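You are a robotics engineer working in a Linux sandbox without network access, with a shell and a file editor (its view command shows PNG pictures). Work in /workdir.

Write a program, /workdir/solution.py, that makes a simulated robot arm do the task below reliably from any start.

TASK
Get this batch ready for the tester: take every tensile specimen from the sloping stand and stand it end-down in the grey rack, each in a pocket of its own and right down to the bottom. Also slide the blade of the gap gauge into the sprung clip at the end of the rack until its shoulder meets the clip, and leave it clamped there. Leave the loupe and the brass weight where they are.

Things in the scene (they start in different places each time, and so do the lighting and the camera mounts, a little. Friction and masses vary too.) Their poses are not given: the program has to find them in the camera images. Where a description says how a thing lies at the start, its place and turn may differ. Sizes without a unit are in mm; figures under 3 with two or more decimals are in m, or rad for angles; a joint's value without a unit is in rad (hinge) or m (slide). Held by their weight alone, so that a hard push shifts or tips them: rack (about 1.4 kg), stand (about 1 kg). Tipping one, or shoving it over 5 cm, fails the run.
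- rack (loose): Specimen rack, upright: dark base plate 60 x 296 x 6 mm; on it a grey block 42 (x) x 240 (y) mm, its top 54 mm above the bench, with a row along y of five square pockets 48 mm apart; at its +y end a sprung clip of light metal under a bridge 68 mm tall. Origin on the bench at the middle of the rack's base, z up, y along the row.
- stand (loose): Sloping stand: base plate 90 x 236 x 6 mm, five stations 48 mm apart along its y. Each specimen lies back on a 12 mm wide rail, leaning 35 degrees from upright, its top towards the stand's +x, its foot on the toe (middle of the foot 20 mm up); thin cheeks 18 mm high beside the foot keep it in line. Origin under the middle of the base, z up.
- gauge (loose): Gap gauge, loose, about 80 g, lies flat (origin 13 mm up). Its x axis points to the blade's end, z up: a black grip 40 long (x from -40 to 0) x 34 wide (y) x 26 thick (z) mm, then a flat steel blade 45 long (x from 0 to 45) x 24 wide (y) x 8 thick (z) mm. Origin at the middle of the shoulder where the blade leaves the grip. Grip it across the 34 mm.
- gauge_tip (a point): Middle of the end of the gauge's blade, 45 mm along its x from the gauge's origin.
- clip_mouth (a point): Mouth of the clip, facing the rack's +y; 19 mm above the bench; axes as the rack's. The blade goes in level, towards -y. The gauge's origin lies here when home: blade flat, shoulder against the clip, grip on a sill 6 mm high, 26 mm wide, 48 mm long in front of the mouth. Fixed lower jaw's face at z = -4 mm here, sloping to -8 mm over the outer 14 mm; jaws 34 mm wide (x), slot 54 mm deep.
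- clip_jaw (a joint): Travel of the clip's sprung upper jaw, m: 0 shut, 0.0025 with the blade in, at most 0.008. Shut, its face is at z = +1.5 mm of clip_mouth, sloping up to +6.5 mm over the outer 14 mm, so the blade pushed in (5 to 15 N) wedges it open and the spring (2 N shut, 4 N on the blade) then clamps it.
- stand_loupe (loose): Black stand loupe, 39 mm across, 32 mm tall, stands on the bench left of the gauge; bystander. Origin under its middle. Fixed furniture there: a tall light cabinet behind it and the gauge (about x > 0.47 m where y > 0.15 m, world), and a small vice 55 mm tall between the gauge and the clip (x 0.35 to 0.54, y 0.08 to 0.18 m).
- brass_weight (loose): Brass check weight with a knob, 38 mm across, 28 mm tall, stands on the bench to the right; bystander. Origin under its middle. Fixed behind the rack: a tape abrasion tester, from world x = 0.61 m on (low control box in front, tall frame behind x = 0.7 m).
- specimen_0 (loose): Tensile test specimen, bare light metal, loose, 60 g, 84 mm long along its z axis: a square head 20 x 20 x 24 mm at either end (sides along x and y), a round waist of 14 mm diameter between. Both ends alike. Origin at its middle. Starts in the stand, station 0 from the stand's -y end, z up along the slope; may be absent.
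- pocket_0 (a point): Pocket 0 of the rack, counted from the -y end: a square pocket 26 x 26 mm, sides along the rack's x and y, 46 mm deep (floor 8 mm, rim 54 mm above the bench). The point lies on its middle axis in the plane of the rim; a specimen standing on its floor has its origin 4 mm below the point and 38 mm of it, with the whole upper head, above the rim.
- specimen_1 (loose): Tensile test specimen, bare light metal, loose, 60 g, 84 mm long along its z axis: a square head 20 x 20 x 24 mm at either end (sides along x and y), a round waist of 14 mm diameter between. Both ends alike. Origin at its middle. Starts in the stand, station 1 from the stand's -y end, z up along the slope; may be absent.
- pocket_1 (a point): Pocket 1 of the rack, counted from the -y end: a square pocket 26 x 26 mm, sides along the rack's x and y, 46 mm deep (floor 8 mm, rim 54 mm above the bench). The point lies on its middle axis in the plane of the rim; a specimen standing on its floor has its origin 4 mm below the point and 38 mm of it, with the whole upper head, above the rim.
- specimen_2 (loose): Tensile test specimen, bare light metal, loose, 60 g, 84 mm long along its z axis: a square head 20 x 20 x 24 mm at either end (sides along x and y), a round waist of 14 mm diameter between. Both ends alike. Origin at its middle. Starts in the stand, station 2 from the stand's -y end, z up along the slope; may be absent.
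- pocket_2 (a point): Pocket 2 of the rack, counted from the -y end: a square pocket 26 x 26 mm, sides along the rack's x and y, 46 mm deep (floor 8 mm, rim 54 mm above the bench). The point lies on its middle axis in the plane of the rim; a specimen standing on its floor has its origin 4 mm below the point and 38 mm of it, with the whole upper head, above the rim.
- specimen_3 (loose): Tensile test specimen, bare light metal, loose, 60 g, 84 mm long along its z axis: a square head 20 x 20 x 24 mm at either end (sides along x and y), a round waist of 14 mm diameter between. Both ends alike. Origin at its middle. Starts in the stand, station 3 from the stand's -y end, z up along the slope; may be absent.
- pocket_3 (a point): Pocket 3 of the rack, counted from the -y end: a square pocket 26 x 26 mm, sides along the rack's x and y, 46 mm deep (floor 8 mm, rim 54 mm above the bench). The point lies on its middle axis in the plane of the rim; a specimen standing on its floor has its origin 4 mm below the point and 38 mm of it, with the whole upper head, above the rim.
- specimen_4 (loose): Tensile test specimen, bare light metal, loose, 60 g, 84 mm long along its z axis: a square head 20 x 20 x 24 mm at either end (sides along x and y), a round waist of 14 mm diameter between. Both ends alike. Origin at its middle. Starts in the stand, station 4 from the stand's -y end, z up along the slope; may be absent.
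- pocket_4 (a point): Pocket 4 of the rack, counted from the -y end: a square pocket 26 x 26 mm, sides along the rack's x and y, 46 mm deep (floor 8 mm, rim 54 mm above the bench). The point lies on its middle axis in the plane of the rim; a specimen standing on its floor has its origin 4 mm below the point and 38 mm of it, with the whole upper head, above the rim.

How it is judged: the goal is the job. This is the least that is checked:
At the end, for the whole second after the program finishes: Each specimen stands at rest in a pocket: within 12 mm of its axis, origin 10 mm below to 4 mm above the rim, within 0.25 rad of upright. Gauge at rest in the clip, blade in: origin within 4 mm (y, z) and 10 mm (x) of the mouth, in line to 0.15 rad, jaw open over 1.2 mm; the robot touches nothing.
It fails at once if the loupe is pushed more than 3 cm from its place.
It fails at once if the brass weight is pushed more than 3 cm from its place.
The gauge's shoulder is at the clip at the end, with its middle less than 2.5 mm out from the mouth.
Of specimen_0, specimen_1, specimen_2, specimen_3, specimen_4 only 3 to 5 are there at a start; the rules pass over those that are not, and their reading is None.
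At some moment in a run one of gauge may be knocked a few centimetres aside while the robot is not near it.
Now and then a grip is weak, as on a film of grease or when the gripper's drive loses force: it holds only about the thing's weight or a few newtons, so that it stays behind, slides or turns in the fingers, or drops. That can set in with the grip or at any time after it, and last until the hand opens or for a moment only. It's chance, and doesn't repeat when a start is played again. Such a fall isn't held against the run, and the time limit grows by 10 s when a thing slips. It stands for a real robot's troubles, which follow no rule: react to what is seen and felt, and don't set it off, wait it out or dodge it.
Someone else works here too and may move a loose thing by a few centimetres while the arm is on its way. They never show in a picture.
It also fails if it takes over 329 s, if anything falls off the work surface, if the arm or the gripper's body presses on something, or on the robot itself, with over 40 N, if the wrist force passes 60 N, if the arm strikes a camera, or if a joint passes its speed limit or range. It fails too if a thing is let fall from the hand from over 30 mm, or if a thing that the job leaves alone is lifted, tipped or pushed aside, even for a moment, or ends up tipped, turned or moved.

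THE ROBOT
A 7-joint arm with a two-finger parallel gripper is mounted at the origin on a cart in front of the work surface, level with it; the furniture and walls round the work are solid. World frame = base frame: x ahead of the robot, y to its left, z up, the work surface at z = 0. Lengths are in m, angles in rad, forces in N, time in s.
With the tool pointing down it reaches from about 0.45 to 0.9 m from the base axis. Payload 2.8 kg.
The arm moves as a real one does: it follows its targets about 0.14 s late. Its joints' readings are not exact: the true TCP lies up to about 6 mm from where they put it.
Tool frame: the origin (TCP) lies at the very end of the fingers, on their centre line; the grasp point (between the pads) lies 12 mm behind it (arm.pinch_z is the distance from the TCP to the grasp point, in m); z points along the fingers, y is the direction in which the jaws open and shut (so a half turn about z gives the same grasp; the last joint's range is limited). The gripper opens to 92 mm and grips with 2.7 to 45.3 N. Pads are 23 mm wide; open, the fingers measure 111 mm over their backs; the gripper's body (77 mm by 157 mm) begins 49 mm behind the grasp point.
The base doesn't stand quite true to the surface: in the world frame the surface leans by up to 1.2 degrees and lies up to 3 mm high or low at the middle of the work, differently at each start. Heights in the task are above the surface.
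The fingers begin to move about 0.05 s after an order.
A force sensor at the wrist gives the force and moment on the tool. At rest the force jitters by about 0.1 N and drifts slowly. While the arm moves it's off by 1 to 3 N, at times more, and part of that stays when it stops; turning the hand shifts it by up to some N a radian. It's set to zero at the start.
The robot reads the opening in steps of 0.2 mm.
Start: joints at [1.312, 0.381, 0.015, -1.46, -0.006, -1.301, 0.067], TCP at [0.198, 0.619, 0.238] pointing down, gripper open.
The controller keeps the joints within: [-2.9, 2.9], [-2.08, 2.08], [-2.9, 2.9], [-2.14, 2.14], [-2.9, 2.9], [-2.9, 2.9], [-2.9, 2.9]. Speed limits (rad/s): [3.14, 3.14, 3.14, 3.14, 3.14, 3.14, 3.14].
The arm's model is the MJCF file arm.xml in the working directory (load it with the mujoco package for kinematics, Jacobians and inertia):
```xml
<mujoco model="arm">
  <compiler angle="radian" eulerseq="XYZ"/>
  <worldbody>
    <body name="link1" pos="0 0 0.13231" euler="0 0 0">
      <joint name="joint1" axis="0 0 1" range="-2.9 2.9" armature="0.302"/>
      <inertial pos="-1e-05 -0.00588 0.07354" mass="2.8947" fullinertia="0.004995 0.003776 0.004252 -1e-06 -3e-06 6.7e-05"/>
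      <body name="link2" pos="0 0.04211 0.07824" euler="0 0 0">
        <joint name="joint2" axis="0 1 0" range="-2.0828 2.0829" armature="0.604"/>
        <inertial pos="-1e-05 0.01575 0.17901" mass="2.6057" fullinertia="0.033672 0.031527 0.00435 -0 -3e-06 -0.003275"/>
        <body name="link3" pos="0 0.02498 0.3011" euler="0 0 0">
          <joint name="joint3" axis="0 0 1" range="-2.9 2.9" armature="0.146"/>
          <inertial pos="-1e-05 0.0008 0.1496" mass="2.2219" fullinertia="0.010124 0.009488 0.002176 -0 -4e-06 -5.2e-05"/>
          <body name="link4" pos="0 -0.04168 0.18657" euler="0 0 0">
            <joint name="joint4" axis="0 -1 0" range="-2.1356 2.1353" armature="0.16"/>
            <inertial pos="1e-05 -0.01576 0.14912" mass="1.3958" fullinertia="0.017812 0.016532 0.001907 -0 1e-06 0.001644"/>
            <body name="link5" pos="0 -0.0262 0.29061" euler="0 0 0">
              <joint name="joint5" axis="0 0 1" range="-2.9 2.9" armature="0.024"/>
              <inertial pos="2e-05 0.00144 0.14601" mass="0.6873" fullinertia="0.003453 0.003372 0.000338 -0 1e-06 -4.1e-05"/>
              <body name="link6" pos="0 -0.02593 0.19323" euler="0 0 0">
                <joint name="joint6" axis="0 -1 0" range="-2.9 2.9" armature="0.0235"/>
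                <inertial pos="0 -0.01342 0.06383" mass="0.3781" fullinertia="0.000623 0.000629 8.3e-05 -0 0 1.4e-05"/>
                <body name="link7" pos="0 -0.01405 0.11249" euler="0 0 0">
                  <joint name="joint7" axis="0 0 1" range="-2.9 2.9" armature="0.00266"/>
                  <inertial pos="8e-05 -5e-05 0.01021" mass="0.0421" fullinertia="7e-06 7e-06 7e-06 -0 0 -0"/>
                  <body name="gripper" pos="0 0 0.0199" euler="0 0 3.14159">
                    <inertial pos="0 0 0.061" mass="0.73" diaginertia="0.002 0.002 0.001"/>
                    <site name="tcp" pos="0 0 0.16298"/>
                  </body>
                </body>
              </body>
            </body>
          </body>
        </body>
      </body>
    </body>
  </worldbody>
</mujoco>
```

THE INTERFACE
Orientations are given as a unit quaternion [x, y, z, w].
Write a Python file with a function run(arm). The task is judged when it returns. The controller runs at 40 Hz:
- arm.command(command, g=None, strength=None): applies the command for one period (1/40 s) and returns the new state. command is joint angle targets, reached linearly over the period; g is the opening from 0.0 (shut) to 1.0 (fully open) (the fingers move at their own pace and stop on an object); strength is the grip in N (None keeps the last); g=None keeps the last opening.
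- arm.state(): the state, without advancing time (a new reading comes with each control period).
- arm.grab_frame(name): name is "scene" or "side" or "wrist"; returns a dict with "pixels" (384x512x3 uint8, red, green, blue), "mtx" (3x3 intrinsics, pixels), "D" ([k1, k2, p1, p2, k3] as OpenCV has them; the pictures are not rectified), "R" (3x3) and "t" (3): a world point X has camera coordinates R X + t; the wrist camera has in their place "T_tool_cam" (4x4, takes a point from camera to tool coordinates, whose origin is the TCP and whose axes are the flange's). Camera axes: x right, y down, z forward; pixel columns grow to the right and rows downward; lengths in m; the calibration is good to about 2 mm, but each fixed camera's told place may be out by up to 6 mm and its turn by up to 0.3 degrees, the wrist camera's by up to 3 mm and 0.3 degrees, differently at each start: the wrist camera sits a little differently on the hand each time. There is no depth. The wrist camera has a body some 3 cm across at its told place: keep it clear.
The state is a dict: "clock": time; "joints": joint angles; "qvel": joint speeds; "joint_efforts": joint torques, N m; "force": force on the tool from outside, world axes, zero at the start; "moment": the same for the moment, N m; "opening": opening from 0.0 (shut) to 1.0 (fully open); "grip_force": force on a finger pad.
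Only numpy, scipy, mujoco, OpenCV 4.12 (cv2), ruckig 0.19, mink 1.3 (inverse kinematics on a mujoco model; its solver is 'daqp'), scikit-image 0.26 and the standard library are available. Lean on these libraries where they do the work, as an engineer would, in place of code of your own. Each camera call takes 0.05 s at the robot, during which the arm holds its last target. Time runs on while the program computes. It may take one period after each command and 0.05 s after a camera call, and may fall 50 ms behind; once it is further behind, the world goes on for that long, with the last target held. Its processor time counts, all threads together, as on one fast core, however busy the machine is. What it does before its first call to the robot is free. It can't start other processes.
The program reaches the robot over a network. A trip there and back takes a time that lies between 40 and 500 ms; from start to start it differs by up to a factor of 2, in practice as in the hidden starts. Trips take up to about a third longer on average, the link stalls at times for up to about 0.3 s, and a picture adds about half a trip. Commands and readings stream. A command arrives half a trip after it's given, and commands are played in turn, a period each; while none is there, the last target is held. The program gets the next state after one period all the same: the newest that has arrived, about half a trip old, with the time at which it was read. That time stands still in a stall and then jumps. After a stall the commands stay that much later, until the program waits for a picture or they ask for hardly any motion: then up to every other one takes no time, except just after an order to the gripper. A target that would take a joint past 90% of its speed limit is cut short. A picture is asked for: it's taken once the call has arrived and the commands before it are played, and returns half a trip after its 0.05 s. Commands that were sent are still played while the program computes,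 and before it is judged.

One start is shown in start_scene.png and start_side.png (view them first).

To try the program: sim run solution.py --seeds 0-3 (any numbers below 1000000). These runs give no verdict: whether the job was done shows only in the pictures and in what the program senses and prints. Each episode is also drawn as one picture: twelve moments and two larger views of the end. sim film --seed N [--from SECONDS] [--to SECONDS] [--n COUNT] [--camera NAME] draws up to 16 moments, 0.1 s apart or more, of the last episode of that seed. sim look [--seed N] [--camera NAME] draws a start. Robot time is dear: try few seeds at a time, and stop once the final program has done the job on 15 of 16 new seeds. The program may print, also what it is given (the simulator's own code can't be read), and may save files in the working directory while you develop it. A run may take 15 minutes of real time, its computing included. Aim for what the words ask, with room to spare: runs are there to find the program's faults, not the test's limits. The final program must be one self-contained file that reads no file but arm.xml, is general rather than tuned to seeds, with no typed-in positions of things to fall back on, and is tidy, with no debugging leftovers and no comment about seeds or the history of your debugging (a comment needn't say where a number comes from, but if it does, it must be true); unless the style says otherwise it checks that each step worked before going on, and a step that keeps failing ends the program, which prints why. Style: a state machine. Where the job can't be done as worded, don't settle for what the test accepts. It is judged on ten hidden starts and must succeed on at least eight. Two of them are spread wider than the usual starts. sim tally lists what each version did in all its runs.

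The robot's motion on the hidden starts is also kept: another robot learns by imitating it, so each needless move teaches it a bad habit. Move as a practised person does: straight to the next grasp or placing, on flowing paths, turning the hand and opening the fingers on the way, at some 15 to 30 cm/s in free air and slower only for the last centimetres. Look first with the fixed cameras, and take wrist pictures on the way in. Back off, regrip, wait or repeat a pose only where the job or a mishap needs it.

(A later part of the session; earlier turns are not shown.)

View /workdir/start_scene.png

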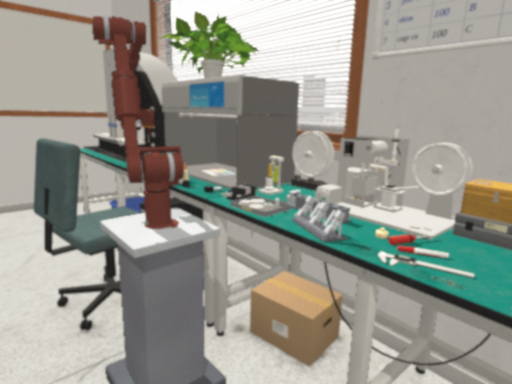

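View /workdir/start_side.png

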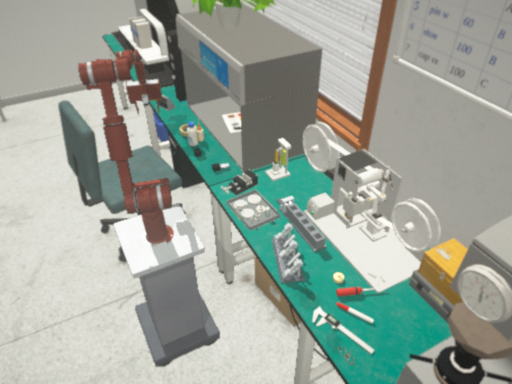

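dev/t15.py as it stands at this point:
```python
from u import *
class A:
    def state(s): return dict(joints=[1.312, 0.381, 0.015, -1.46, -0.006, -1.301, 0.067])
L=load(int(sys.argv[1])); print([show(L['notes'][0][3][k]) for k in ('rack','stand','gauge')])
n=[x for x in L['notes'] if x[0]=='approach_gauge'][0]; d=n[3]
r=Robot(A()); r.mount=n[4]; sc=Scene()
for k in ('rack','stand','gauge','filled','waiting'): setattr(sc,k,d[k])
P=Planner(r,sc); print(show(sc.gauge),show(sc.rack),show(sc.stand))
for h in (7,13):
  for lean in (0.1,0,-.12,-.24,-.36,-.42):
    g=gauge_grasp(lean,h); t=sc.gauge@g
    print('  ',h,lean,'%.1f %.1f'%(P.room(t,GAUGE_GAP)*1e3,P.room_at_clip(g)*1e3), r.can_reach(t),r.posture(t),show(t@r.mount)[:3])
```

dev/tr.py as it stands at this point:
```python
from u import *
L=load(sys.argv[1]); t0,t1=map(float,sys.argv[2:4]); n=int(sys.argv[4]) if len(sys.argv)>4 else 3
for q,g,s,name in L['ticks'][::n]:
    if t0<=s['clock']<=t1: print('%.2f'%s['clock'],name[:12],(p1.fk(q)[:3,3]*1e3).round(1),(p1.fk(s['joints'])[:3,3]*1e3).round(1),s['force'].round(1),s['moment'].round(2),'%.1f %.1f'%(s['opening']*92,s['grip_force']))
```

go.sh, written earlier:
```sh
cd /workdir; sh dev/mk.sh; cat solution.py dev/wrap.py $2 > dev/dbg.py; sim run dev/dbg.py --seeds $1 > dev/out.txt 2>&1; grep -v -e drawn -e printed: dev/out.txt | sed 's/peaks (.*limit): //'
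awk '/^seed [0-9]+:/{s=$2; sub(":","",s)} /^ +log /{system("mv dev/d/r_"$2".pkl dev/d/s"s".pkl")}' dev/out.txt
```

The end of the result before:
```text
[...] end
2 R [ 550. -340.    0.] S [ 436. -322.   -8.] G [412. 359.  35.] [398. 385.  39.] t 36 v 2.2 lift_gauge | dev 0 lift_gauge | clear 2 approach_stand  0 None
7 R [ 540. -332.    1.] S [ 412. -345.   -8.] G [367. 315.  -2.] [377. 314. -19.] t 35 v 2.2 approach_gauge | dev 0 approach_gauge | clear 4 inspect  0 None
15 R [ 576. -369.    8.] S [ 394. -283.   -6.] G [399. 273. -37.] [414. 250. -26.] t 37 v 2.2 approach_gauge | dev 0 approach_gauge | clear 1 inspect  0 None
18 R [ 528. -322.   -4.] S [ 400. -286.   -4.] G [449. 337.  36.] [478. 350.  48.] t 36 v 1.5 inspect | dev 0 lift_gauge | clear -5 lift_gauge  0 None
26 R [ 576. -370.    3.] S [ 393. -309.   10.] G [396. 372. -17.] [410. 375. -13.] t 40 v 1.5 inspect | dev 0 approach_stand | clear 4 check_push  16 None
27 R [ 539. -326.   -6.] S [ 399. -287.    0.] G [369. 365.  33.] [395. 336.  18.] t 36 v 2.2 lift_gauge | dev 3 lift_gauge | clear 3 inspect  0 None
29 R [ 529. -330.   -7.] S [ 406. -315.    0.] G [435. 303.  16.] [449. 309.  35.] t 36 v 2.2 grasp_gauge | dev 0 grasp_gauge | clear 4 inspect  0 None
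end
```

```bash
cd /workdir && md5sum solution.py; sim run solution.py --seeds 300,400,401,402 2>&1 | sed 's/peaks (.*limit): //'
```

```text
d8285e91e3e0c20f1eeafe7ee842df9c  solution.py
seed 300: ran (63.23 s, 3.38 s of it while the program computed)
  {'wrist_N': 9.95, 'joint_speed': 0.63}; upsets: ['rack was moved 15 mm at 4.4 s']
  printed:
    40.6 s: the rack has to move to make room for the gauge
    Done: 5 specimens in the rack and the gauge home (gap seen: -1.5 mm).
seed 400: ran (42.84 s, 1.77 s of it while the program computed)
  {'wrist_N': 7.45, 'joint_speed': 0.54}; upsets: ['gauge knocked at 27.5 s']
  printed:
    Done: 3 specimens in the rack and the gauge home (gap seen: -1.3 mm).
seed 401: ran (59.74 s, 2.53 s of it while the program computed)
  {'wrist_N': 6.16, 'joint_speed': 0.46}; upsets: ['rack was moved 19 mm at 4.2 s']
  printed:
    Done: 5 specimens in the rack and the gauge home (gap seen: -1.3 mm).
seed 402: ran (56.19 s, 2.42 s of it while the program computed)
  {'wrist_N': 6.55, 'joint_speed': 0.45}; upsets: ['rack was moved 20 mm at 3.9 s']
  printed:
    Done: 5 specimens in the rack and the gauge home (gap seen: -1.3 mm).
seed 300 drawn, picture: /workdir/pics/film_85_300.png
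seed 400 drawn, picture: /workdir/pics/film_85_400.png
seed 401 drawn, picture: /workdir/pics/film_85_401.png
seed 402 drawn, picture: /workdir/pics/film_85_402.png
4 run
```

View /workdir/pics/film_85_401.png

```bash
cd /workdir && sim run solution.py --seeds 403-406 2>&1 | sed 's/peaks (.*limit): //'
```

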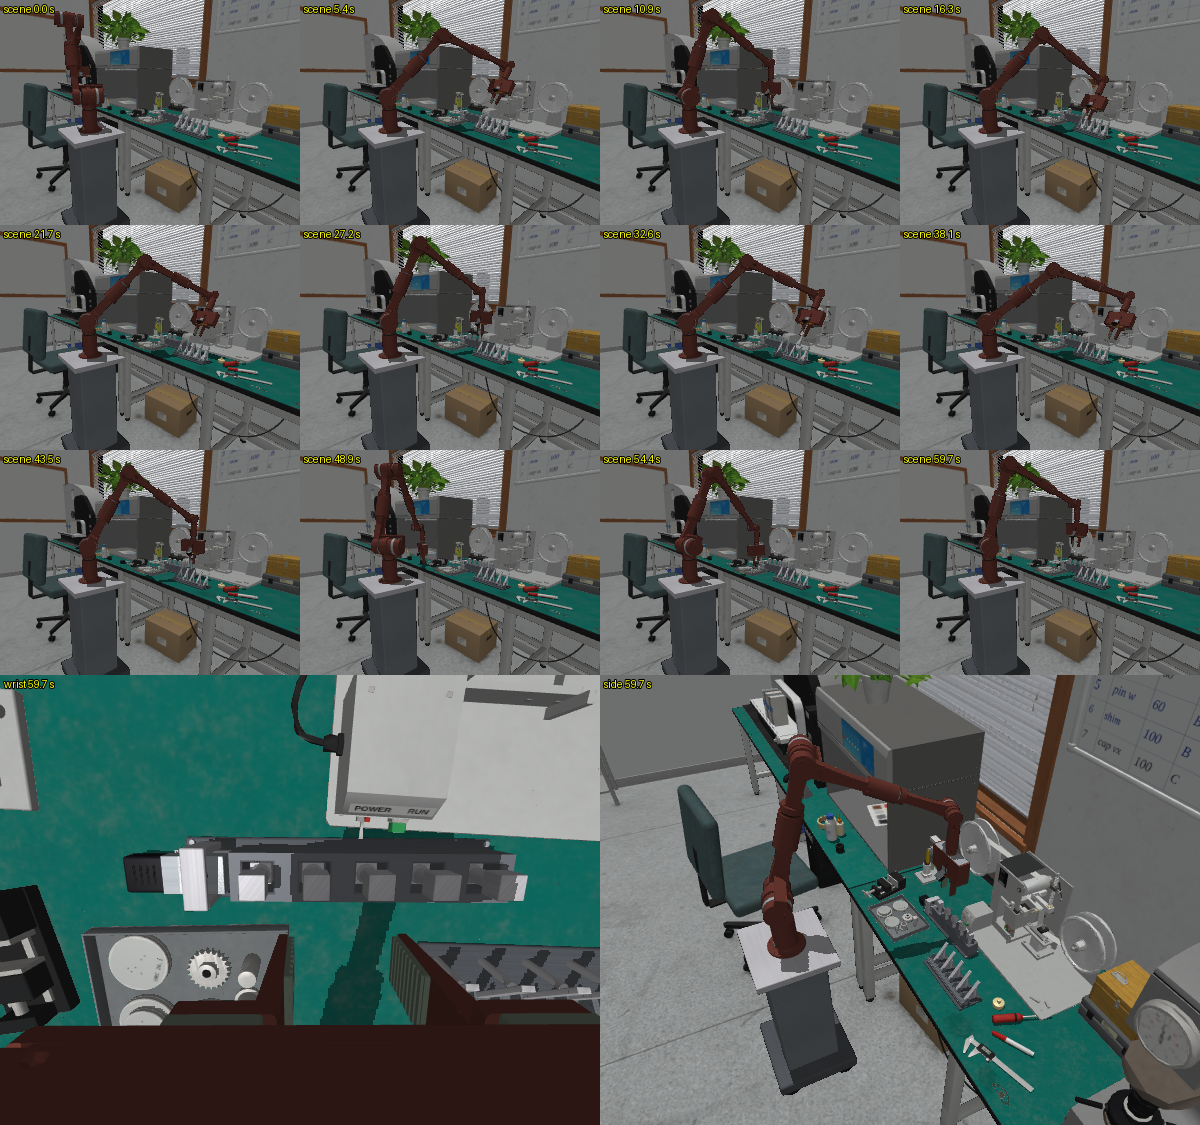

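```text
seed 403: ran (51.78 s, 2.02 s of it while the program computed)
  {'wrist_N': 6.29, 'joint_speed': 0.46}; upsets: ['rack was moved 28 mm at 3.8 s', 'gauge knocked at 20.6 s']
  printed:
    7.4 s: the grip went slack
    Done: 4 specimens in the rack and the gauge home (gap seen: -1.4 mm).
seed 404: ran (59.0 s, 2.85 s of it while the program computed)
  {'wrist_N': 19.26, 'joint_speed': 0.53}; upsets: ['rack was moved 27 mm at 4.5 s', 'gauge knocked at 39.6 s']
  printed:
    Done: 5 specimens in the rack and the gauge home (gap seen: -1.4 mm).
seed 405: ran (42.01 s, 1.7 s of it while the program computed)
  {'wrist_N': 6.95, 'joint_speed': 0.46}; upsets: ['gauge knocked at 40.6 s']
  printed:
    Done: 3 specimens in the rack and the gauge home (gap seen: -1.6 mm).
seed 406: ran (57.69 s, 2.43 s of it while the program computed)
  {'wrist_N': 6.68, 'joint_speed': 0.45}; upsets: ['gauge knocked at 27.0 s']
  printed:
    Done: 5 specimens in the rack and the gauge home (gap seen: -1.2 mm).
seed 403 drawn, picture: /workdir/pics/film_89_403.png
seed 404 drawn, picture: /workdir/pics/film_89_404.png
seed 405 drawn, picture: /workdir/pics/film_89_405.png
seed 406 drawn, picture: /workdir/pics/film_89_406.png
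4 run
```

View /workdir/pics/film_89_404.png

```bash
cd /workdir && sim film --seed 404 --from 46 --to 58 --n 16 --camera wrist
```

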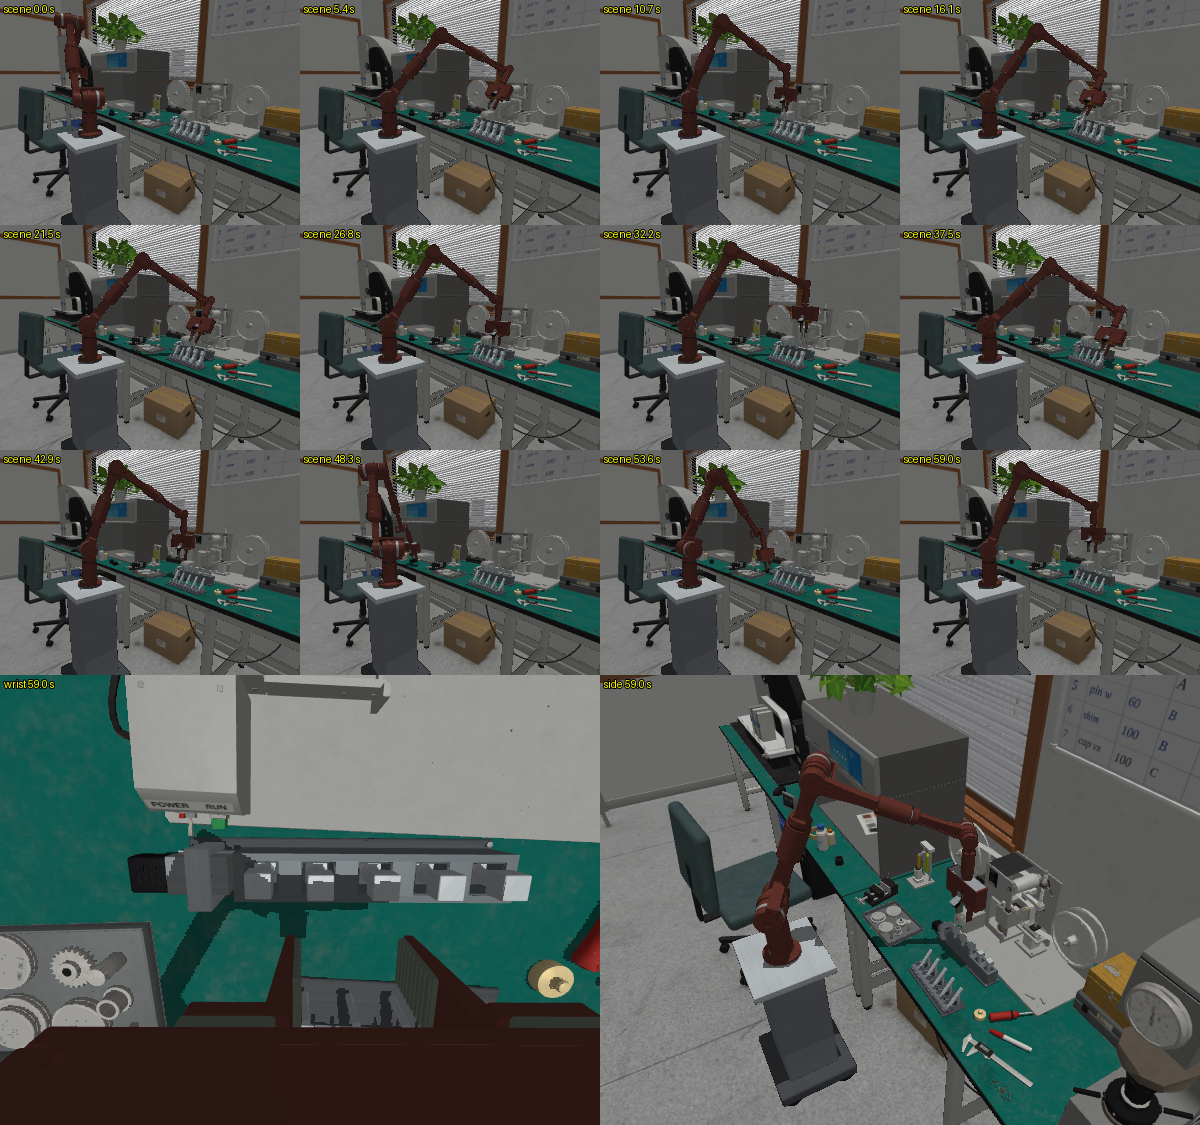

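```text
picture: /workdir/pics/part_7_404.png
```

View /workdir/pics/part_7_404.png

```bash
cd /workdir && sh dev/go.sh 404 2>&1 | sed 's/peaks (.*limit): //' | tail; python dev/t15.py 404 | cut -c1-200 | awk 'NR<3{print;next}{print $1,$2,$3,$4}'; python dev/tr.py 404 0 70 1 | python -c "
import sys,re
for l in sys.stdin:
    v=re.findall(r'\[(.*?)\]',l); F=[float(x) for x in v[2].split()]
    if sum(x*x for x in F)>64: print(l,end='')"
```

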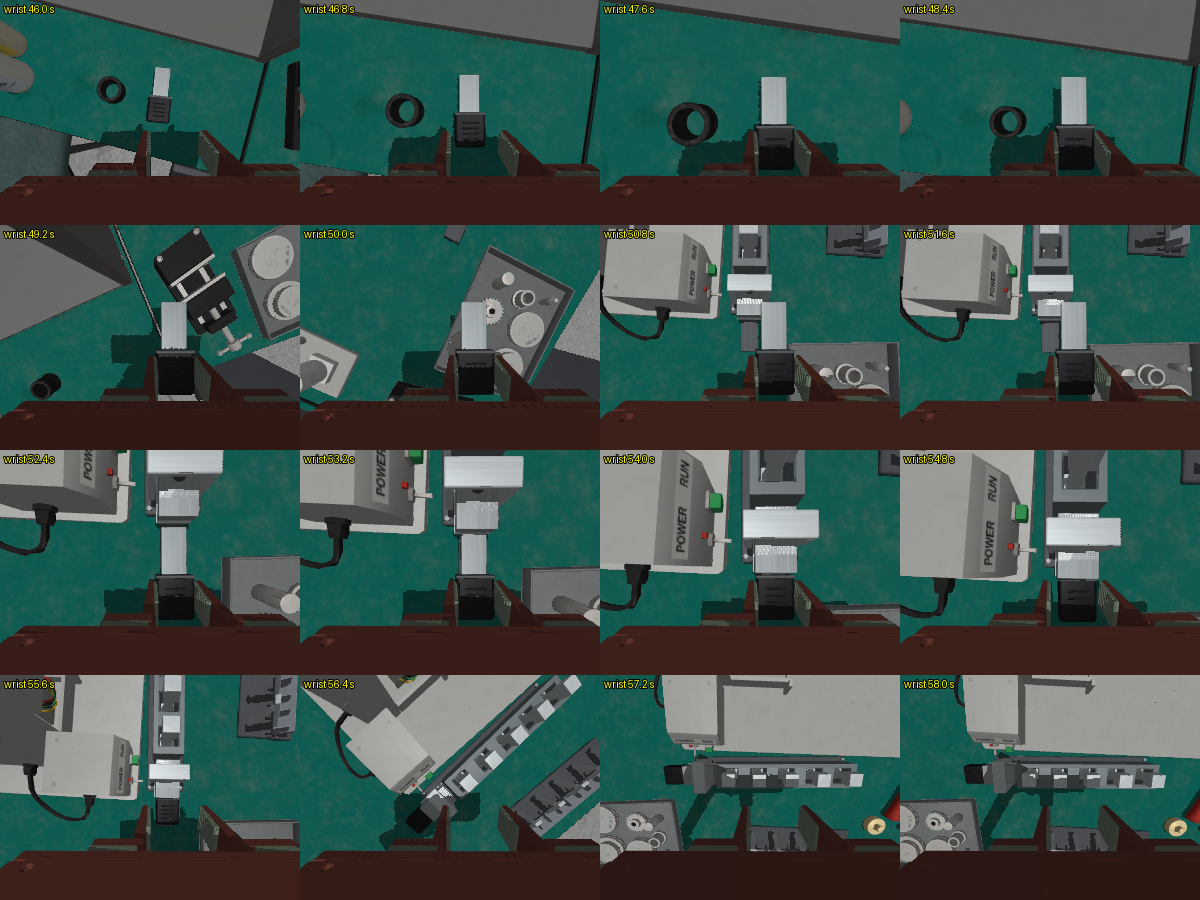

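```text
seed 404: ran (58.98 s, 2.9 s of it while the program computed)
  {'wrist_N': 5.99, 'joint_speed': 0.53}; upsets: ['rack was moved 27 mm at 4.4 s', 'gauge knocked at 39.6 s']
      push: shoved 1.9 gauge [-0.2, -2.0, -0.1, -0.1, -0.1, -0.1] F [-1.6  1.5 -1.3]
    Done: 5 specimens in the rack and the gauge home (gap seen: -1.3 mm).
    log 1799224279.798
1 run
[array([ 551.06, -336.59,    0.  ,    2.15,   -0.  ,    0.  ]), array([ 402.33, -426.87,    0.  ,   -1.16,   -0.  ,   -0.  ]), array([384.49, 343.22,  13.  ,  14.72,  -0.  ,  -0.  ])]
[421.13 359.43  14.67   8.23  -0.12  -0.02] [ 572.1  -346.07    2.56    2.29   -1.24   -0.76] [ 403.5  -416.39   -1.27   -1.34   -1.3    -0.23]
7 0.1 32.6 -inf
7 0 38.0 -7.5
7 -0.12 33.0 -4.1
7 -0.24 27.4 -0.0
7 -0.36 21.3 2.6
7 -0.42 18.1 3.6
13 0.1 32.6 -5.6
13 0 44.0 -1.7
13 -0.12 39.0 1.1
13 -0.24 33.4 3.2
13 -0.36 27.3 5.5
13 -0.42 24.1 5.5
```

```bash
cd /workdir && md5sum solution.py; sim run solution.py --seeds 407-410 2>&1 | sed 's/peaks (.*limit): //'
```

```text
d8285e91e3e0c20f1eeafe7ee842df9c  solution.py
seed 407: ran (52.19 s, 4.21 s of it while the program computed)
  {'wrist_N': 3.16, 'joint_speed': 0.41}; upsets: ['gauge knocked at 25.9 s']
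  printed:
    37.5 s: the grip went slack
    46.1 s: there is no room to grasp the gauge and put it in the clip
    47.8 s: there is no room to grasp the gauge and put it in the clip
    Stopped: there is no room to grasp the gauge and put it in the clip, 3 times.
seed 408: ran (46.72 s, 2.07 s of it while the program computed)
  {'wrist_N': 6.07, 'joint_speed': 0.45}; upsets: ['rack was moved 26 mm at 4.0 s', 'gauge knocked at 41.5 s']
  printed:
    42.1 s: the final look shows work left
    Done: 3 specimens in the rack and the gauge home (gap seen: -1.3 mm).
seed 409: ran (43.08 s, 1.81 s of it while the program computed)
  {'wrist_N': 5.68, 'joint_speed': 0.46}
  printed:
    Done: 3 specimens in the rack and the gauge home (gap seen: -1.4 mm).
seed 410: ran (47.87 s, 1.95 s of it while the program computed)
  {'wrist_N': 31.77, 'joint_speed': 0.46}; upsets: ['gauge knocked at 45.7 s']
  printed:
    26.6 s: the specimen met the pocket's rim
    42.2 s: the gauge is not home yet
    Done: 3 specimens in the rack and the gauge home (gap seen: -1.0 mm).
seed 407 drawn, picture: /workdir/pics/film_94_407.png
seed 408 drawn, picture: /workdir/pics/film_94_408.png
seed 409 drawn, picture: /workdir/pics/film_94_409.png
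seed 410 drawn, picture: /workdir/pics/film_94_410.png
4 run
```

```bash
cd /workdir && for s in 408 410; do sim film --seed $s --from $([ $s = 408 ] && echo 36 || echo 21) --to $([ $s = 408 ] && echo 46.5 || echo 30) --n 16 --camera wrist; done; sim film --seed 410 --from 38 --to 47 --n 16 --camera wrist; sh dev/go.sh 407 2>&1 | sed 's/peaks (.*limit): //' | tail -20; python dev/t15.py 407 | cut -c1-200
```

View /workdir/pics/film_94_407.png

```text
picture: /workdir/pics/part_8_408.png
picture: /workdir/pics/part_9_410.png
picture: /workdir/pics/part_10_410.png
seed 407: ran (52.18 s, 5.29 s of it while the program computed)
  {'wrist_N': 2.18, 'joint_speed': 0.41}; upsets: ['gauge knocked at 25.9 s']
    45.0 s: there is no room to grasp the gauge and put it in the clip
    46.7 s: there is no room to grasp the gauge and put it in the clip
    Stopped: there is no room to grasp the gauge and put it in the clip, 3 times.
    log 1799224450.742
1 run
[array([ 547.31, -299.08,    0.  ,    0.24,    0.  ,    0.  ]), array([ 426.51, -374.51,    0.  ,   10.72,    0.  ,   -0.  ]), array([378.72, 238.78,  13.  ,  15.52,  -0.  ,  -0.  ])]
[374.41 185.67  10.37 -12.64  -0.16  -0.22] [ 548.6  -306.74    4.04   -0.28   -0.53   -1.13] [ 427.2  -382.2     3.57   10.25   -0.53   -0.8 ]
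   7 0.1 -inf 2.4 True [ 1.25  0.56 -0.84 -2.08  0.64 -0.86  0.24] [435.11 192.64 141.22]
   7 0 -inf 6.5 False [ 1.52  0.94 -1.24 -2.08  1.1  -1.03 -0.09] [422.66 195.46 148.36]
   7 -0.12 -inf 6.7 False [ 1.68  0.98 -1.28 -2.08  1.2  -0.91 -0.16] [406.89 199.02 155.2 ]
   7 -0.24 -inf 5.6 False [ 1.75  1.07 -1.32 -2.08  1.26 -0.87 -0.14] [390.44 202.73 160.04]
   7 -0.36 -inf 4.7 False [ 1.86  1.24 -1.38 -2.08  1.4  -0.9  -0.19] [373.53 206.53 162.84]
   7 -0.42 -inf 4.4 False [ 1.86  1.2  -1.35 -2.08  1.36 -0.8  -0.17] [364.99 208.45 163.45]
   13 0.1 -inf 7.5 True [ 1.25  0.54 -0.83 -2.08  0.61 -0.86  0.26] [435.1  192.67 147.22]
   13 0 -inf 9.0 False [ 1.52  0.9  -1.22 -2.08  1.05 -1.   -0.05] [422.65 195.49 154.36]
   13 -0.12 -inf 7.6 False [ 1.7   1.28 -1.42 -2.08  1.39 -1.19 -0.32] [406.88 199.05 161.2 ]
   13 -0.24 -inf 6.5 False [ 1.76  1.05 -1.32 -2.08  1.24 -0.87 -0.13] [390.43 202.76 166.04]
   13 -0.36 -inf 5.5 False [ 1.86  1.22 -1.38 -2.08  1.38 -0.89 -0.18] [373.52 206.56 168.84]
   13 -0.42 -inf 5.5 False [ 1.86  1.19 -1.36 -2.08  1.35 -0.8  -0.16] [364.98 208.48 169.45]
```

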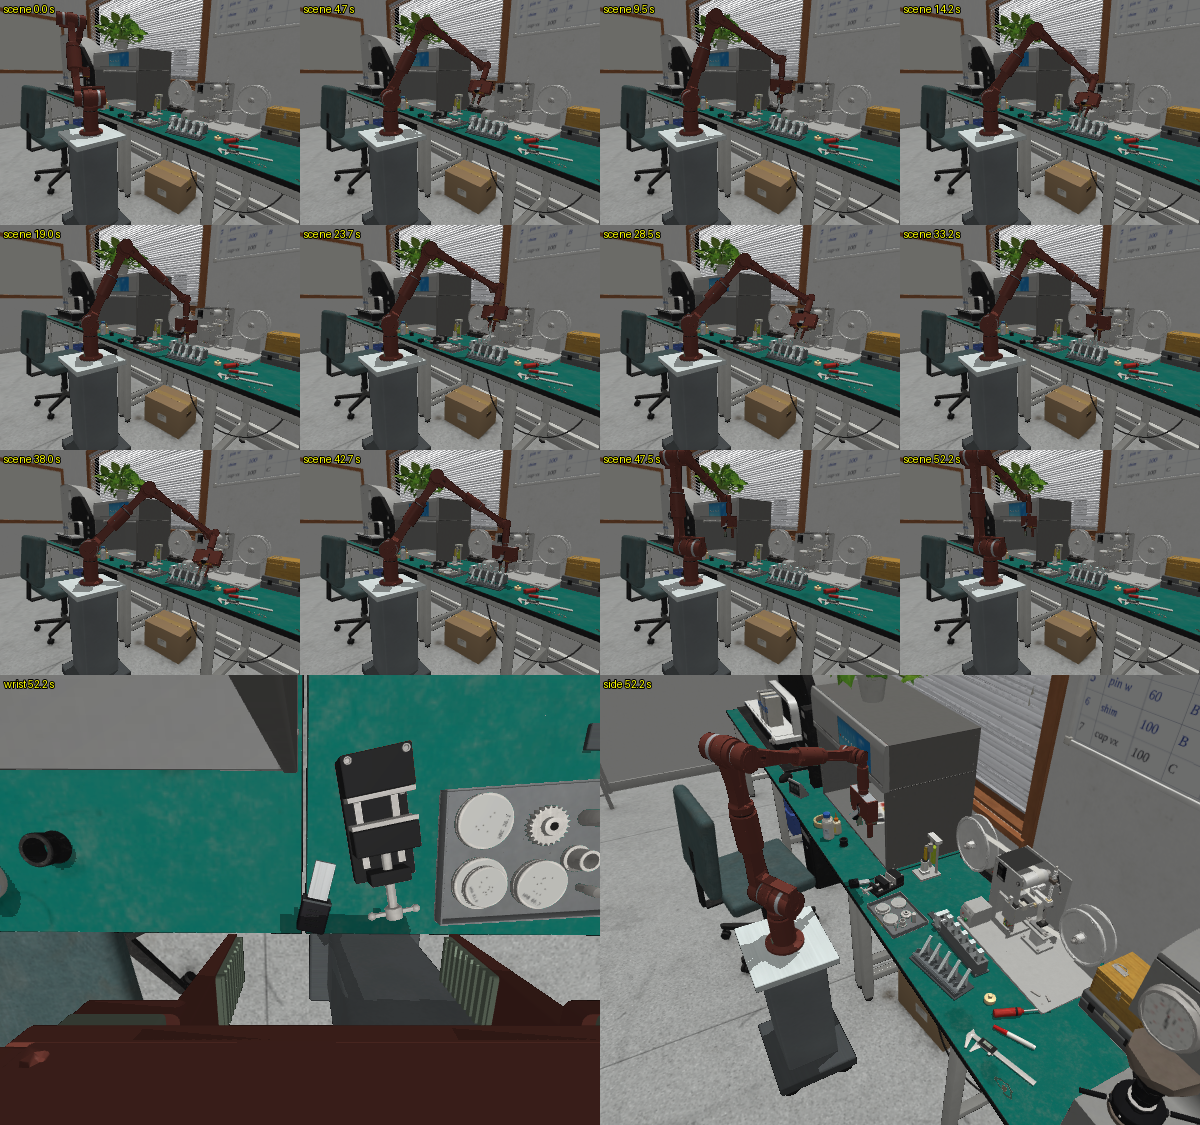

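View /workdir/pics/part_8_408.png

View /workdir/pics/part_9_410.png

View /workdir/pics/part_10_410.png

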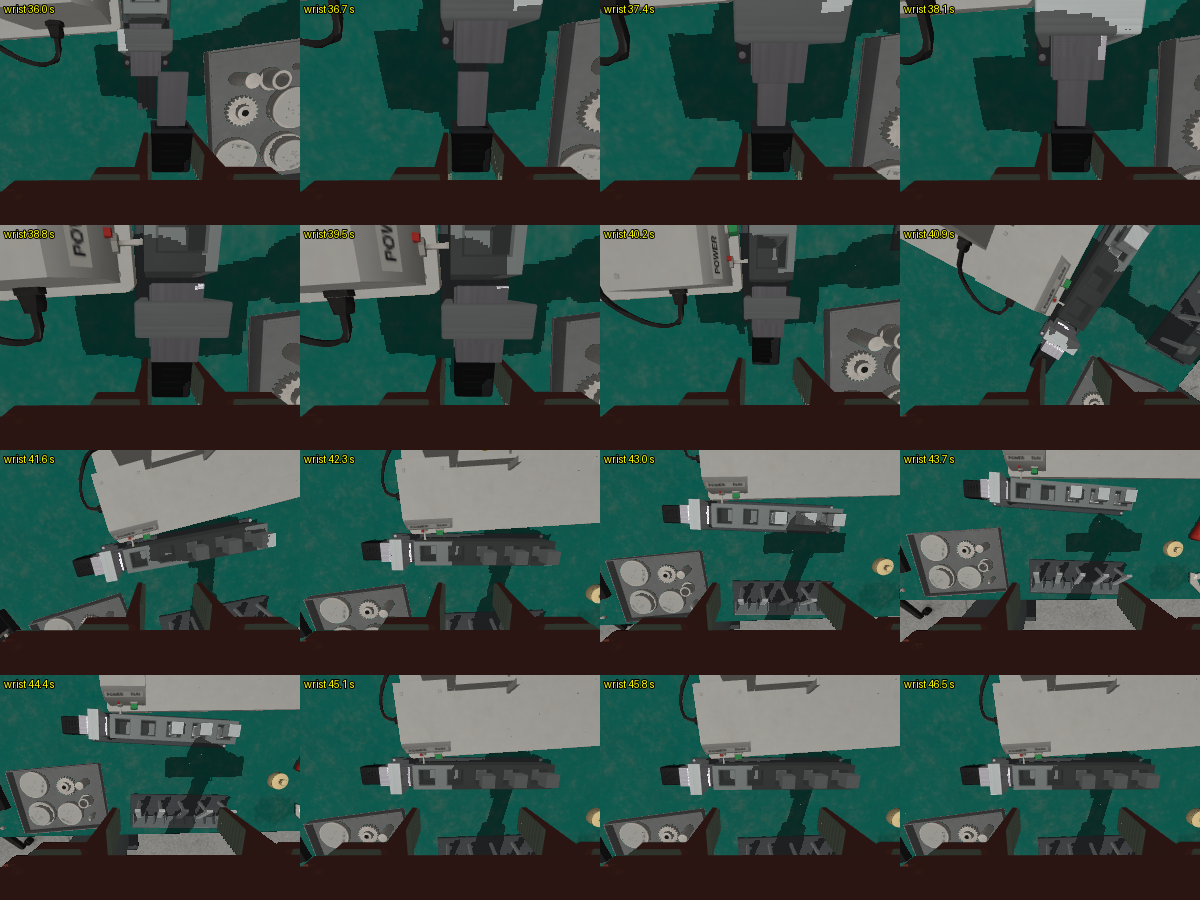

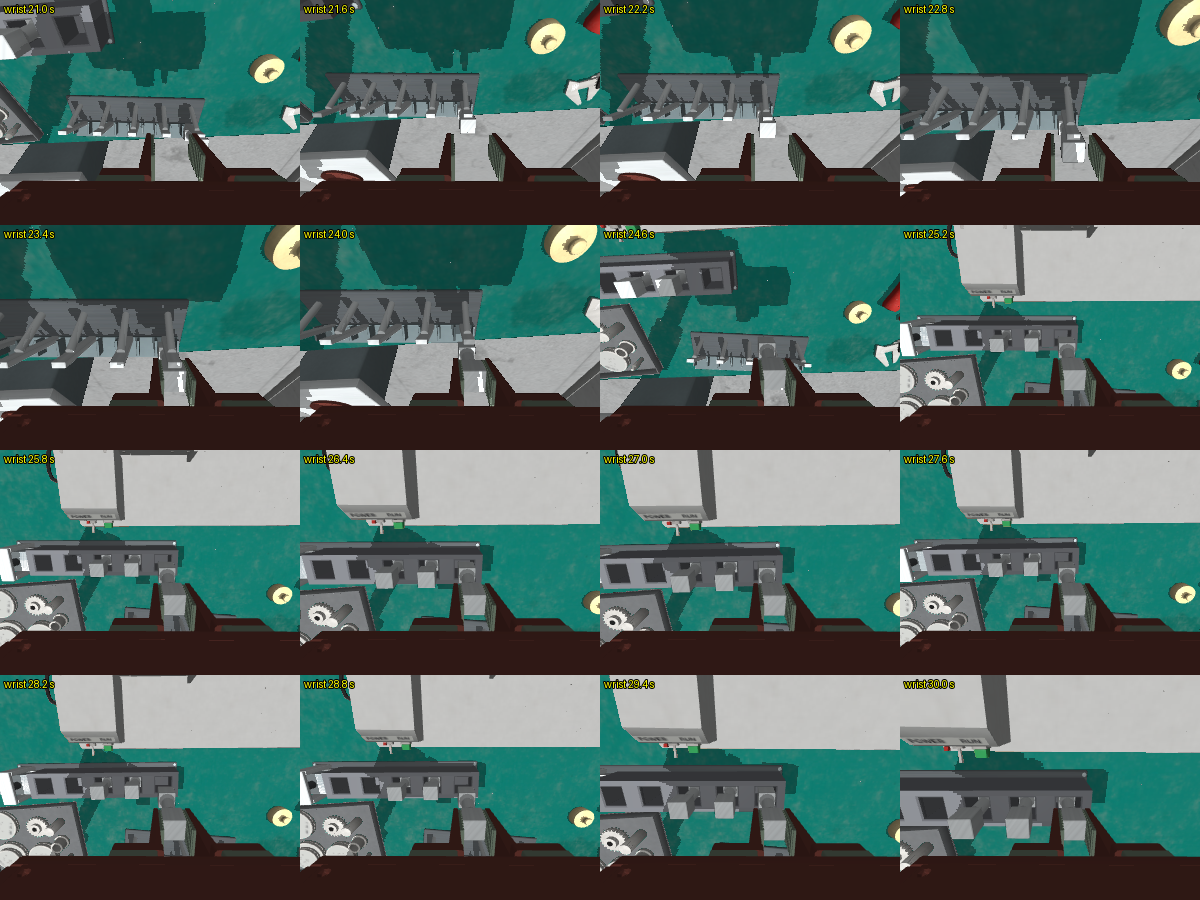

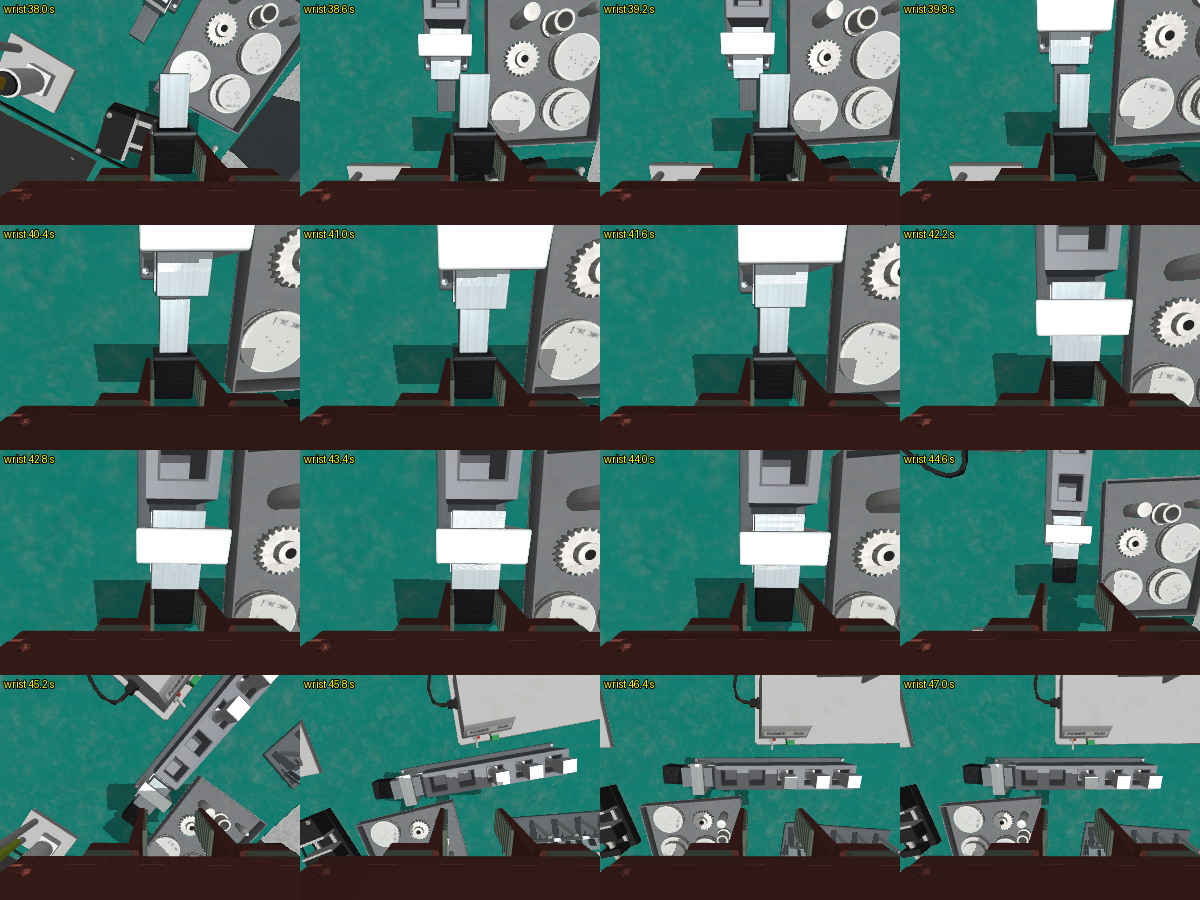

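```bash
cd /workdir && sh dev/go.sh 408,410 2>&1 | sed 's/peaks (.*limit): //' | tail -20; cat dev/c_vision.py
```

```text
seed 408: ran (52.88 s, 2.81 s of it while the program computed)
  {'wrist_N': 5.88, 'joint_speed': 0.45}; upsets: ['rack was moved 26 mm at 3.9 s', 'gauge knocked at 41.3 s']
      push: shoved 3.1 gauge [-0.2, -0.8, 0.5, -0.2, -0.0, -0.3] F [-0.5 -0.5 -4.3]
    41.9 s: the final look shows work left
    45.0 s: the final look shows work left
    48.1 s: the final look shows work left
    Stopped: the final look shows work left, 4 times.
    log 1799224554.058
seed 410: ran (44.47 s, 1.88 s of it while the program computed)
  {'wrist_N': 7.34, 'joint_speed': 0.46}; upsets: ['gauge knocked at 42.2 s']
      push: shoved 3.5 gauge [-0.5, -1.6, 0.3, 0.1, -0.0, -0.3] F [ 0.1  0.7 -3.6]
    Done: 3 specimens in the rack and the gauge home (gap seen: -1.1 mm).
    log 1799224545.166
2 run
# ---------------------------------------------------------------- finding shapes in pictures

DIRECTIONS = 8
BENCH, TONES = DIRECTIONS, DIRECTIONS + 1      # layers of Picture.evidence after the edge directions
NO_EVIDENCE = 0.3


@dataclass
class Fit:
    pose: np.ndarray
    support: float = 0.0     # share of the shape's visible edges that the picture shows
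    length: float = 0.0      # of the visible edges, in pixels
    lighter: float = 0.0     # share of the outline along which the shape is lighter than what is behind it

    def good(self, support=0.5, length=80):
        return self.support >= support and self.length >= length

    @property
    def merit(self):
        """Edge length explained, less what clutter would match by chance."""
        return (self.support - 0.3) * self.length


class Picture:
    """An undistorted frame, with the camera's pose and whatever is known to block its view."""

    def __init__(self, frame, camera, blockers=NOTHING, shrink=1):
        self.K = np.asarray(frame["mtx"], float)
        self.camera, self.blockers, self.shrink = camera, blockers, shrink
        rgb = cv2.undistort(frame["pixels"], self.K, np.asarray(frame["D"])).astype(np.float32)
        self.height, self.width = rgb.shape[:2]
        self.channels = np.dstack([rgb.mean(2), rgb[..., 1] - rgb[..., 0]])     # brightness, greenness
        self.gradients = np.dstack([cv2.Scharr(self.channels, cv2.CV_32F, *order, scale=1 / 32)
                                    for order in ((1, 0), (0, 1))])
        self._evidence = None

    def project(self, points):
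        """Pixels of points in camera coordinates."""
        return points[..., :2] / points[..., 2:].clip(1e-3) * self.K[0, 0] + self.K[:2, 2]

    def inside(self, pixels, border=4):
        return ((pixels > border) & (pixels < np.array([self.width, self.height]) - 1 - border)).all(-1)

    @property
    def evidence(self):
        """Layers between 0 and 1: edges by direction, bare bench, and dark, any and light things."""
        if self._evidence is None:
            small = cv2.resize(self.channels, None, fx=1 / self.shrink, fy=1 / self.shrink,
                               interpolation=cv2.INTER_AREA)
            light = small[..., 0]
            scale = 8 * (cv2.blur(light, (3, 3)) + 25)[..., None]
            dx, dy = (cv2.Sobel(small, cv2.CV_32F, *order) / scale for order in ((1, 0), (0, 1)))
            xx, xy, yy = ((a * b)[..., 0] + (a * b)[..., 1] for a, b in ((dx, dx), (dx, dy), (dy, dy)))
            slopes = []
            for angle in np.arange(DIRECTIONS) * np.pi / DIRECTIONS:
                c, s = np.float32([np.cos(angle), np.sin(angle)])
                slopes.append(np.sqrt(np.abs(c * c * xx + 2 * c * s * xy + s * s * yy)))
            layers = []
            for k, slope in enumerate(slopes):
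                edge = (slope - 1.5 * slopes[k - DIRECTIONS // 2] - 0.01).clip(0)
                layers.append(cv2.GaussianBlur(edge / (edge + 0.05), (0, 0), 0.8))
            green = ((small[..., 1] / (light + 10) - 0.15) / 0.3).clip(0, 1)
            level = np.median(light[green > 0.9]) if (green > 0.9).any() else light.mean()
            bright = ((light / level - 0.7) / 0.7).clip(0, 1)
            layers += [green, (1 - green) * (1 - bright), 1 - green, (1 - green) * (0.3 + 0.7 * bright)]
            self._evidence = np.pad(np.stack(layers), ((0, 0), (1, 1), (1, 1)), constant_values=NO_EVIDENCE)
        return self._evidence

    def visible_edges(self, shape, T):
        """The shape's visible edge samples in camera coordinates, their image normals,
        which of them are part of a solid's outline, and their lengths in pixels."""
        local = shape.at(inv(self.camera) @ T)
        edges = local.edges
        facing = np.einsum("nkj,nj->nk", edges["normals"], edges["point"]) < 0
        outline = facing[:, 0] != facing[:, 1]
        keep = (outline | facing.all(1) & edges["creases"]) & self.inside(self.project(edges["point"]))
        edges, outline = edges[keep], outline[keep]
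        blockers = self.blockers.at(inv(self.camera))
        keep = ~(local.hides(edges["point"], -0.3 * MM) | blockers.hides(edges["point"], 0.5 * MM))
        edges, outline = edges[keep], outline[keep]
        outward = edges["normals"].sum(1)
        across = unit(np.cross(edges["point"], edges["span"]))
        across *= np.where((across * outward).sum(1) < 0, -1, 1)[:, None]
        bulge = np.where(outline[:, None], across, unit(outward))
        points = edges["point"] + edges["radius"][:, None] * (bulge - outward)
        lengths = np.linalg.norm(self.project(points + edges["span"]) - self.project(points), axis=1)
        return points, unit(across[:, :2]), outline, lengths

    def probes(self, shape, T, count):
        """Points in camera coordinates, each with the evidence layer it should light up and a weight."""
        points, normals, outline, lengths = self.visible_edges(shape, T)
        direction = np.round(np.arctan2(normals[:, 1], normals[:, 0]) / np.pi * DIRECTIONS).astype(int)
        pixels, step = self.project(points), 1.5 * self.shrink
        tone = np.full((self.height, self.width), 255, np.uint8)
        solids = [apply(inv(self.camera) @ T, c) for c in shape.corners]
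        for i in np.argsort([c[:, 2].max() for c in [apply(self.camera, s) for s in solids]]):
            hull = cv2.convexHull(np.round(self.project(solids[i]) * 8).astype(np.int32))
            cv2.fillConvexPoly(tone, hull, shape.tones[i], shift=3)
        found = [(points, direction % DIRECTIONS, lengths * np.where(outline, 1.0, 0.6))]
        for side in (step, -step):
            u, v = np.round(pixels + side * normals).astype(int).T
            beside = points + side * np.c_[normals, np.zeros(len(normals))] * points[:, 2:] / self.K[0, 0]
            layer = np.where(tone[v, u] == 255, BENCH, TONES + tone[v, u].astype(int))
            found.append((beside, layer, lengths * np.where(layer == BENCH, 0.4, 0.3)))
        stride = max(1, 3 * len(points) // count)
        points, layers, weights = (np.concatenate([part[k][::stride] for part in found]) for k in range(3))
        return points, layers, weights * stride

    def scores(self, shape, T, offsets, count=240):
        """How well the picture agrees with the shape at T moved by each of the world offsets."""
        points, layer, weight = self.probes(shape, T, count)
        if len(points) < 24:
            return np.full(len(offsets), -np.inf)
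        K = np.diag([1 / self.shrink, 1 / self.shrink, 1]) @ self.K
        K[:2, 2] += 1 + 0.5 / self.shrink
        a, b = np.float32(K @ points.T), np.float32(K @ (offsets @ self.camera[:3, :3]).T)
        depth = a[2] + b[2][:, None]
        _, rows, columns = self.evidence.shape
        u = ((a[0] + b[0][:, None]) / depth).clip(0, columns - 1).astype(np.int32)
        v = ((a[1] + b[1][:, None]) / depth).clip(0, rows - 1).astype(np.int32)
        index = (layer.astype(np.int32) * rows + v) * columns + u
        return (self.evidence.take(index) - NO_EVIDENCE) @ np.float32(weight / np.sqrt(weight.sum()))

    def search(self, shape, poses, offsets, keep=1, count=240):
        """The best few (score, pose) over the poses and offsets, at most one for each pose."""
        best = []
        for T in poses:
            scores = self.scores(shape, T, offsets, count)
            best.append((scores.max(), shifted(T, offsets[scores.argmax()])))
        return sorted(best, key=lambda item: -item[0])[:keep]

    def match(self, points, normals, reach):
        """For each sample: how far along its normal the nearest clear edge of its direction lies, that edge's
        contrast, and whether the picture gets darker across it."""
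        steps = np.arange(-reach - 0.5, reach + 0.6, 0.5)
        where = np.float32(self.project(points)[:, None] + steps[:, None] * normals[:, None])
        light, gradients = (cv2.remap(image, where, None, cv2.INTER_LINEAR, borderMode=cv2.BORDER_REPLICATE)
                            for image in (self.channels, self.gradients))
        nx, ny = normals[:, 0, None, None], normals[:, 1, None, None]
        across = gradients[..., :2] * nx + gradients[..., 2:] * ny
        slope = np.linalg.norm(across, axis=2)
        straight = np.linalg.norm(gradients[..., 2:] * nx - gradients[..., :2] * ny, axis=2) < 0.6 * slope
        before, middle, after = slope[:, :-2], slope[:, 1:-1], slope[:, 2:]
        contrast = (slope * straight / (light[..., 0] + 25))[:, 1:-1] * ((middle >= before) & (middle > after))
        merit = contrast / (contrast + 0.1) * np.exp(-0.5 * (steps[1:-1] / reach) ** 2)
        pick = np.arange(len(points)), merit.argmax(1)
        curve = np.minimum(before[pick] - 2 * middle[pick] + after[pick], -1e-6)
        offset = steps[1:-1][pick[1]] + (0.25 * (before[pick] - after[pick]) / curve).clip(-0.3, 0.3)
        return offset, contrast[pick], across[:, 1:-1, 0][pick] < 0

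    def shown(self, shape, T):
        """The length, in pixels, of the shape's edges that the picture shows at T."""
        points, normals, _, lengths = self.visible_edges(shape, T)
        if not len(points):
            return 0.0
        offset, contrast, _ = self.match(points, normals, 3)
        return ((contrast > 0.03) / (1 + offset ** 2)) @ lengths

    def refine(self, shape, T, spread, prior=None, reaches=(5, 4, 3, 2, 2)):
        """Fit the shape's edges to the picture, starting from T. The spread says how far the pose may be
        from the prior along (m) and about (rad) the shape's own axes."""
        prior = T if prior is None else prior
        for reach in reaches:
            points, normals, outline, lengths = self.visible_edges(shape, T)
            if outline.sum() < 8:
                return Fit(T)
            offset, contrast, darker = self.match(points, normals, reach)
            to_camera = inv(self.camera) @ T
            gradient = np.c_[normals, -(normals * points[:, :2]).sum(1) / points[:, 2]]
            gradient = gradient * self.K[0, 0] / points[:, 2:] @ to_camera[:3, :3]
            J = np.c_[gradient, np.cross(apply(inv(to_camera), points), gradient)]
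            error = inv(T) @ prior
            error = np.r_[error[:3, 3], Rotation.from_matrix(error[:3, :3]).as_rotvec()]
            lengths = lengths * np.where(outline, 1.0, 0.4)
            trust = (contrast / (contrast + 0.07)) ** 2 * lengths / 3
            step = np.zeros(6)
            for _ in range(4):
                weight = trust / (1 + ((offset - J @ step) / (0.3 * reach)) ** 2)
                step = np.linalg.solve(J.T * weight @ J + np.diag(spread ** -2.0),
                                       J.T * weight @ offset + error / spread ** 2)
            change = pose(step[:3])
            change[:3, :3] = Rotation.from_rotvec(step[3:]).as_matrix()
            T = T @ change
        shown = (np.abs(offset - J @ step) < 1.0) & (contrast > 0.03)
        return Fit(T, np.average(shown, weights=lengths), lengths.sum(),
                   np.average(shown & darker, weights=lengths * outline))

    def find(self, shape, poses, offsets, spread, keep=1):
        """Search, refine the best few guesses, and return the one that explains most."""
        fits = [self.refine(shape, T, spread) for _, T in self.search(shape, poses, offsets, keep)]
        return max(fits, key=lambda fit: fit.merit)

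    def confirm(self, shape, expected, poses, offsets, spread):
        """The fit at the expected pose, unless a search finds one that the picture supports clearly better."""
        fit, other = self.refine(shape, expected, spread), self.find(shape, poses, offsets, spread, keep=3)
        return other if other.good() and other.support > fit.support + 0.1 else fit

    def disregard(self, shape):
        """Keep searches from mistaking the light parts of a known shape for something else."""
        known = np.zeros(self.evidence.shape[1:], np.uint8)
        for corners, tone in zip(shape.corners, shape.tones):
            if tone == LIGHT:
                pixels = (self.project(apply(inv(self.camera), corners)) + 0.5) / self.shrink + 0.5
                cv2.fillConvexPoly(known, cv2.convexHull(np.round(pixels).astype(np.int32)), 1)
        self.evidence[:, cv2.dilate(known, None) > 0] = NO_EVIDENCE
```

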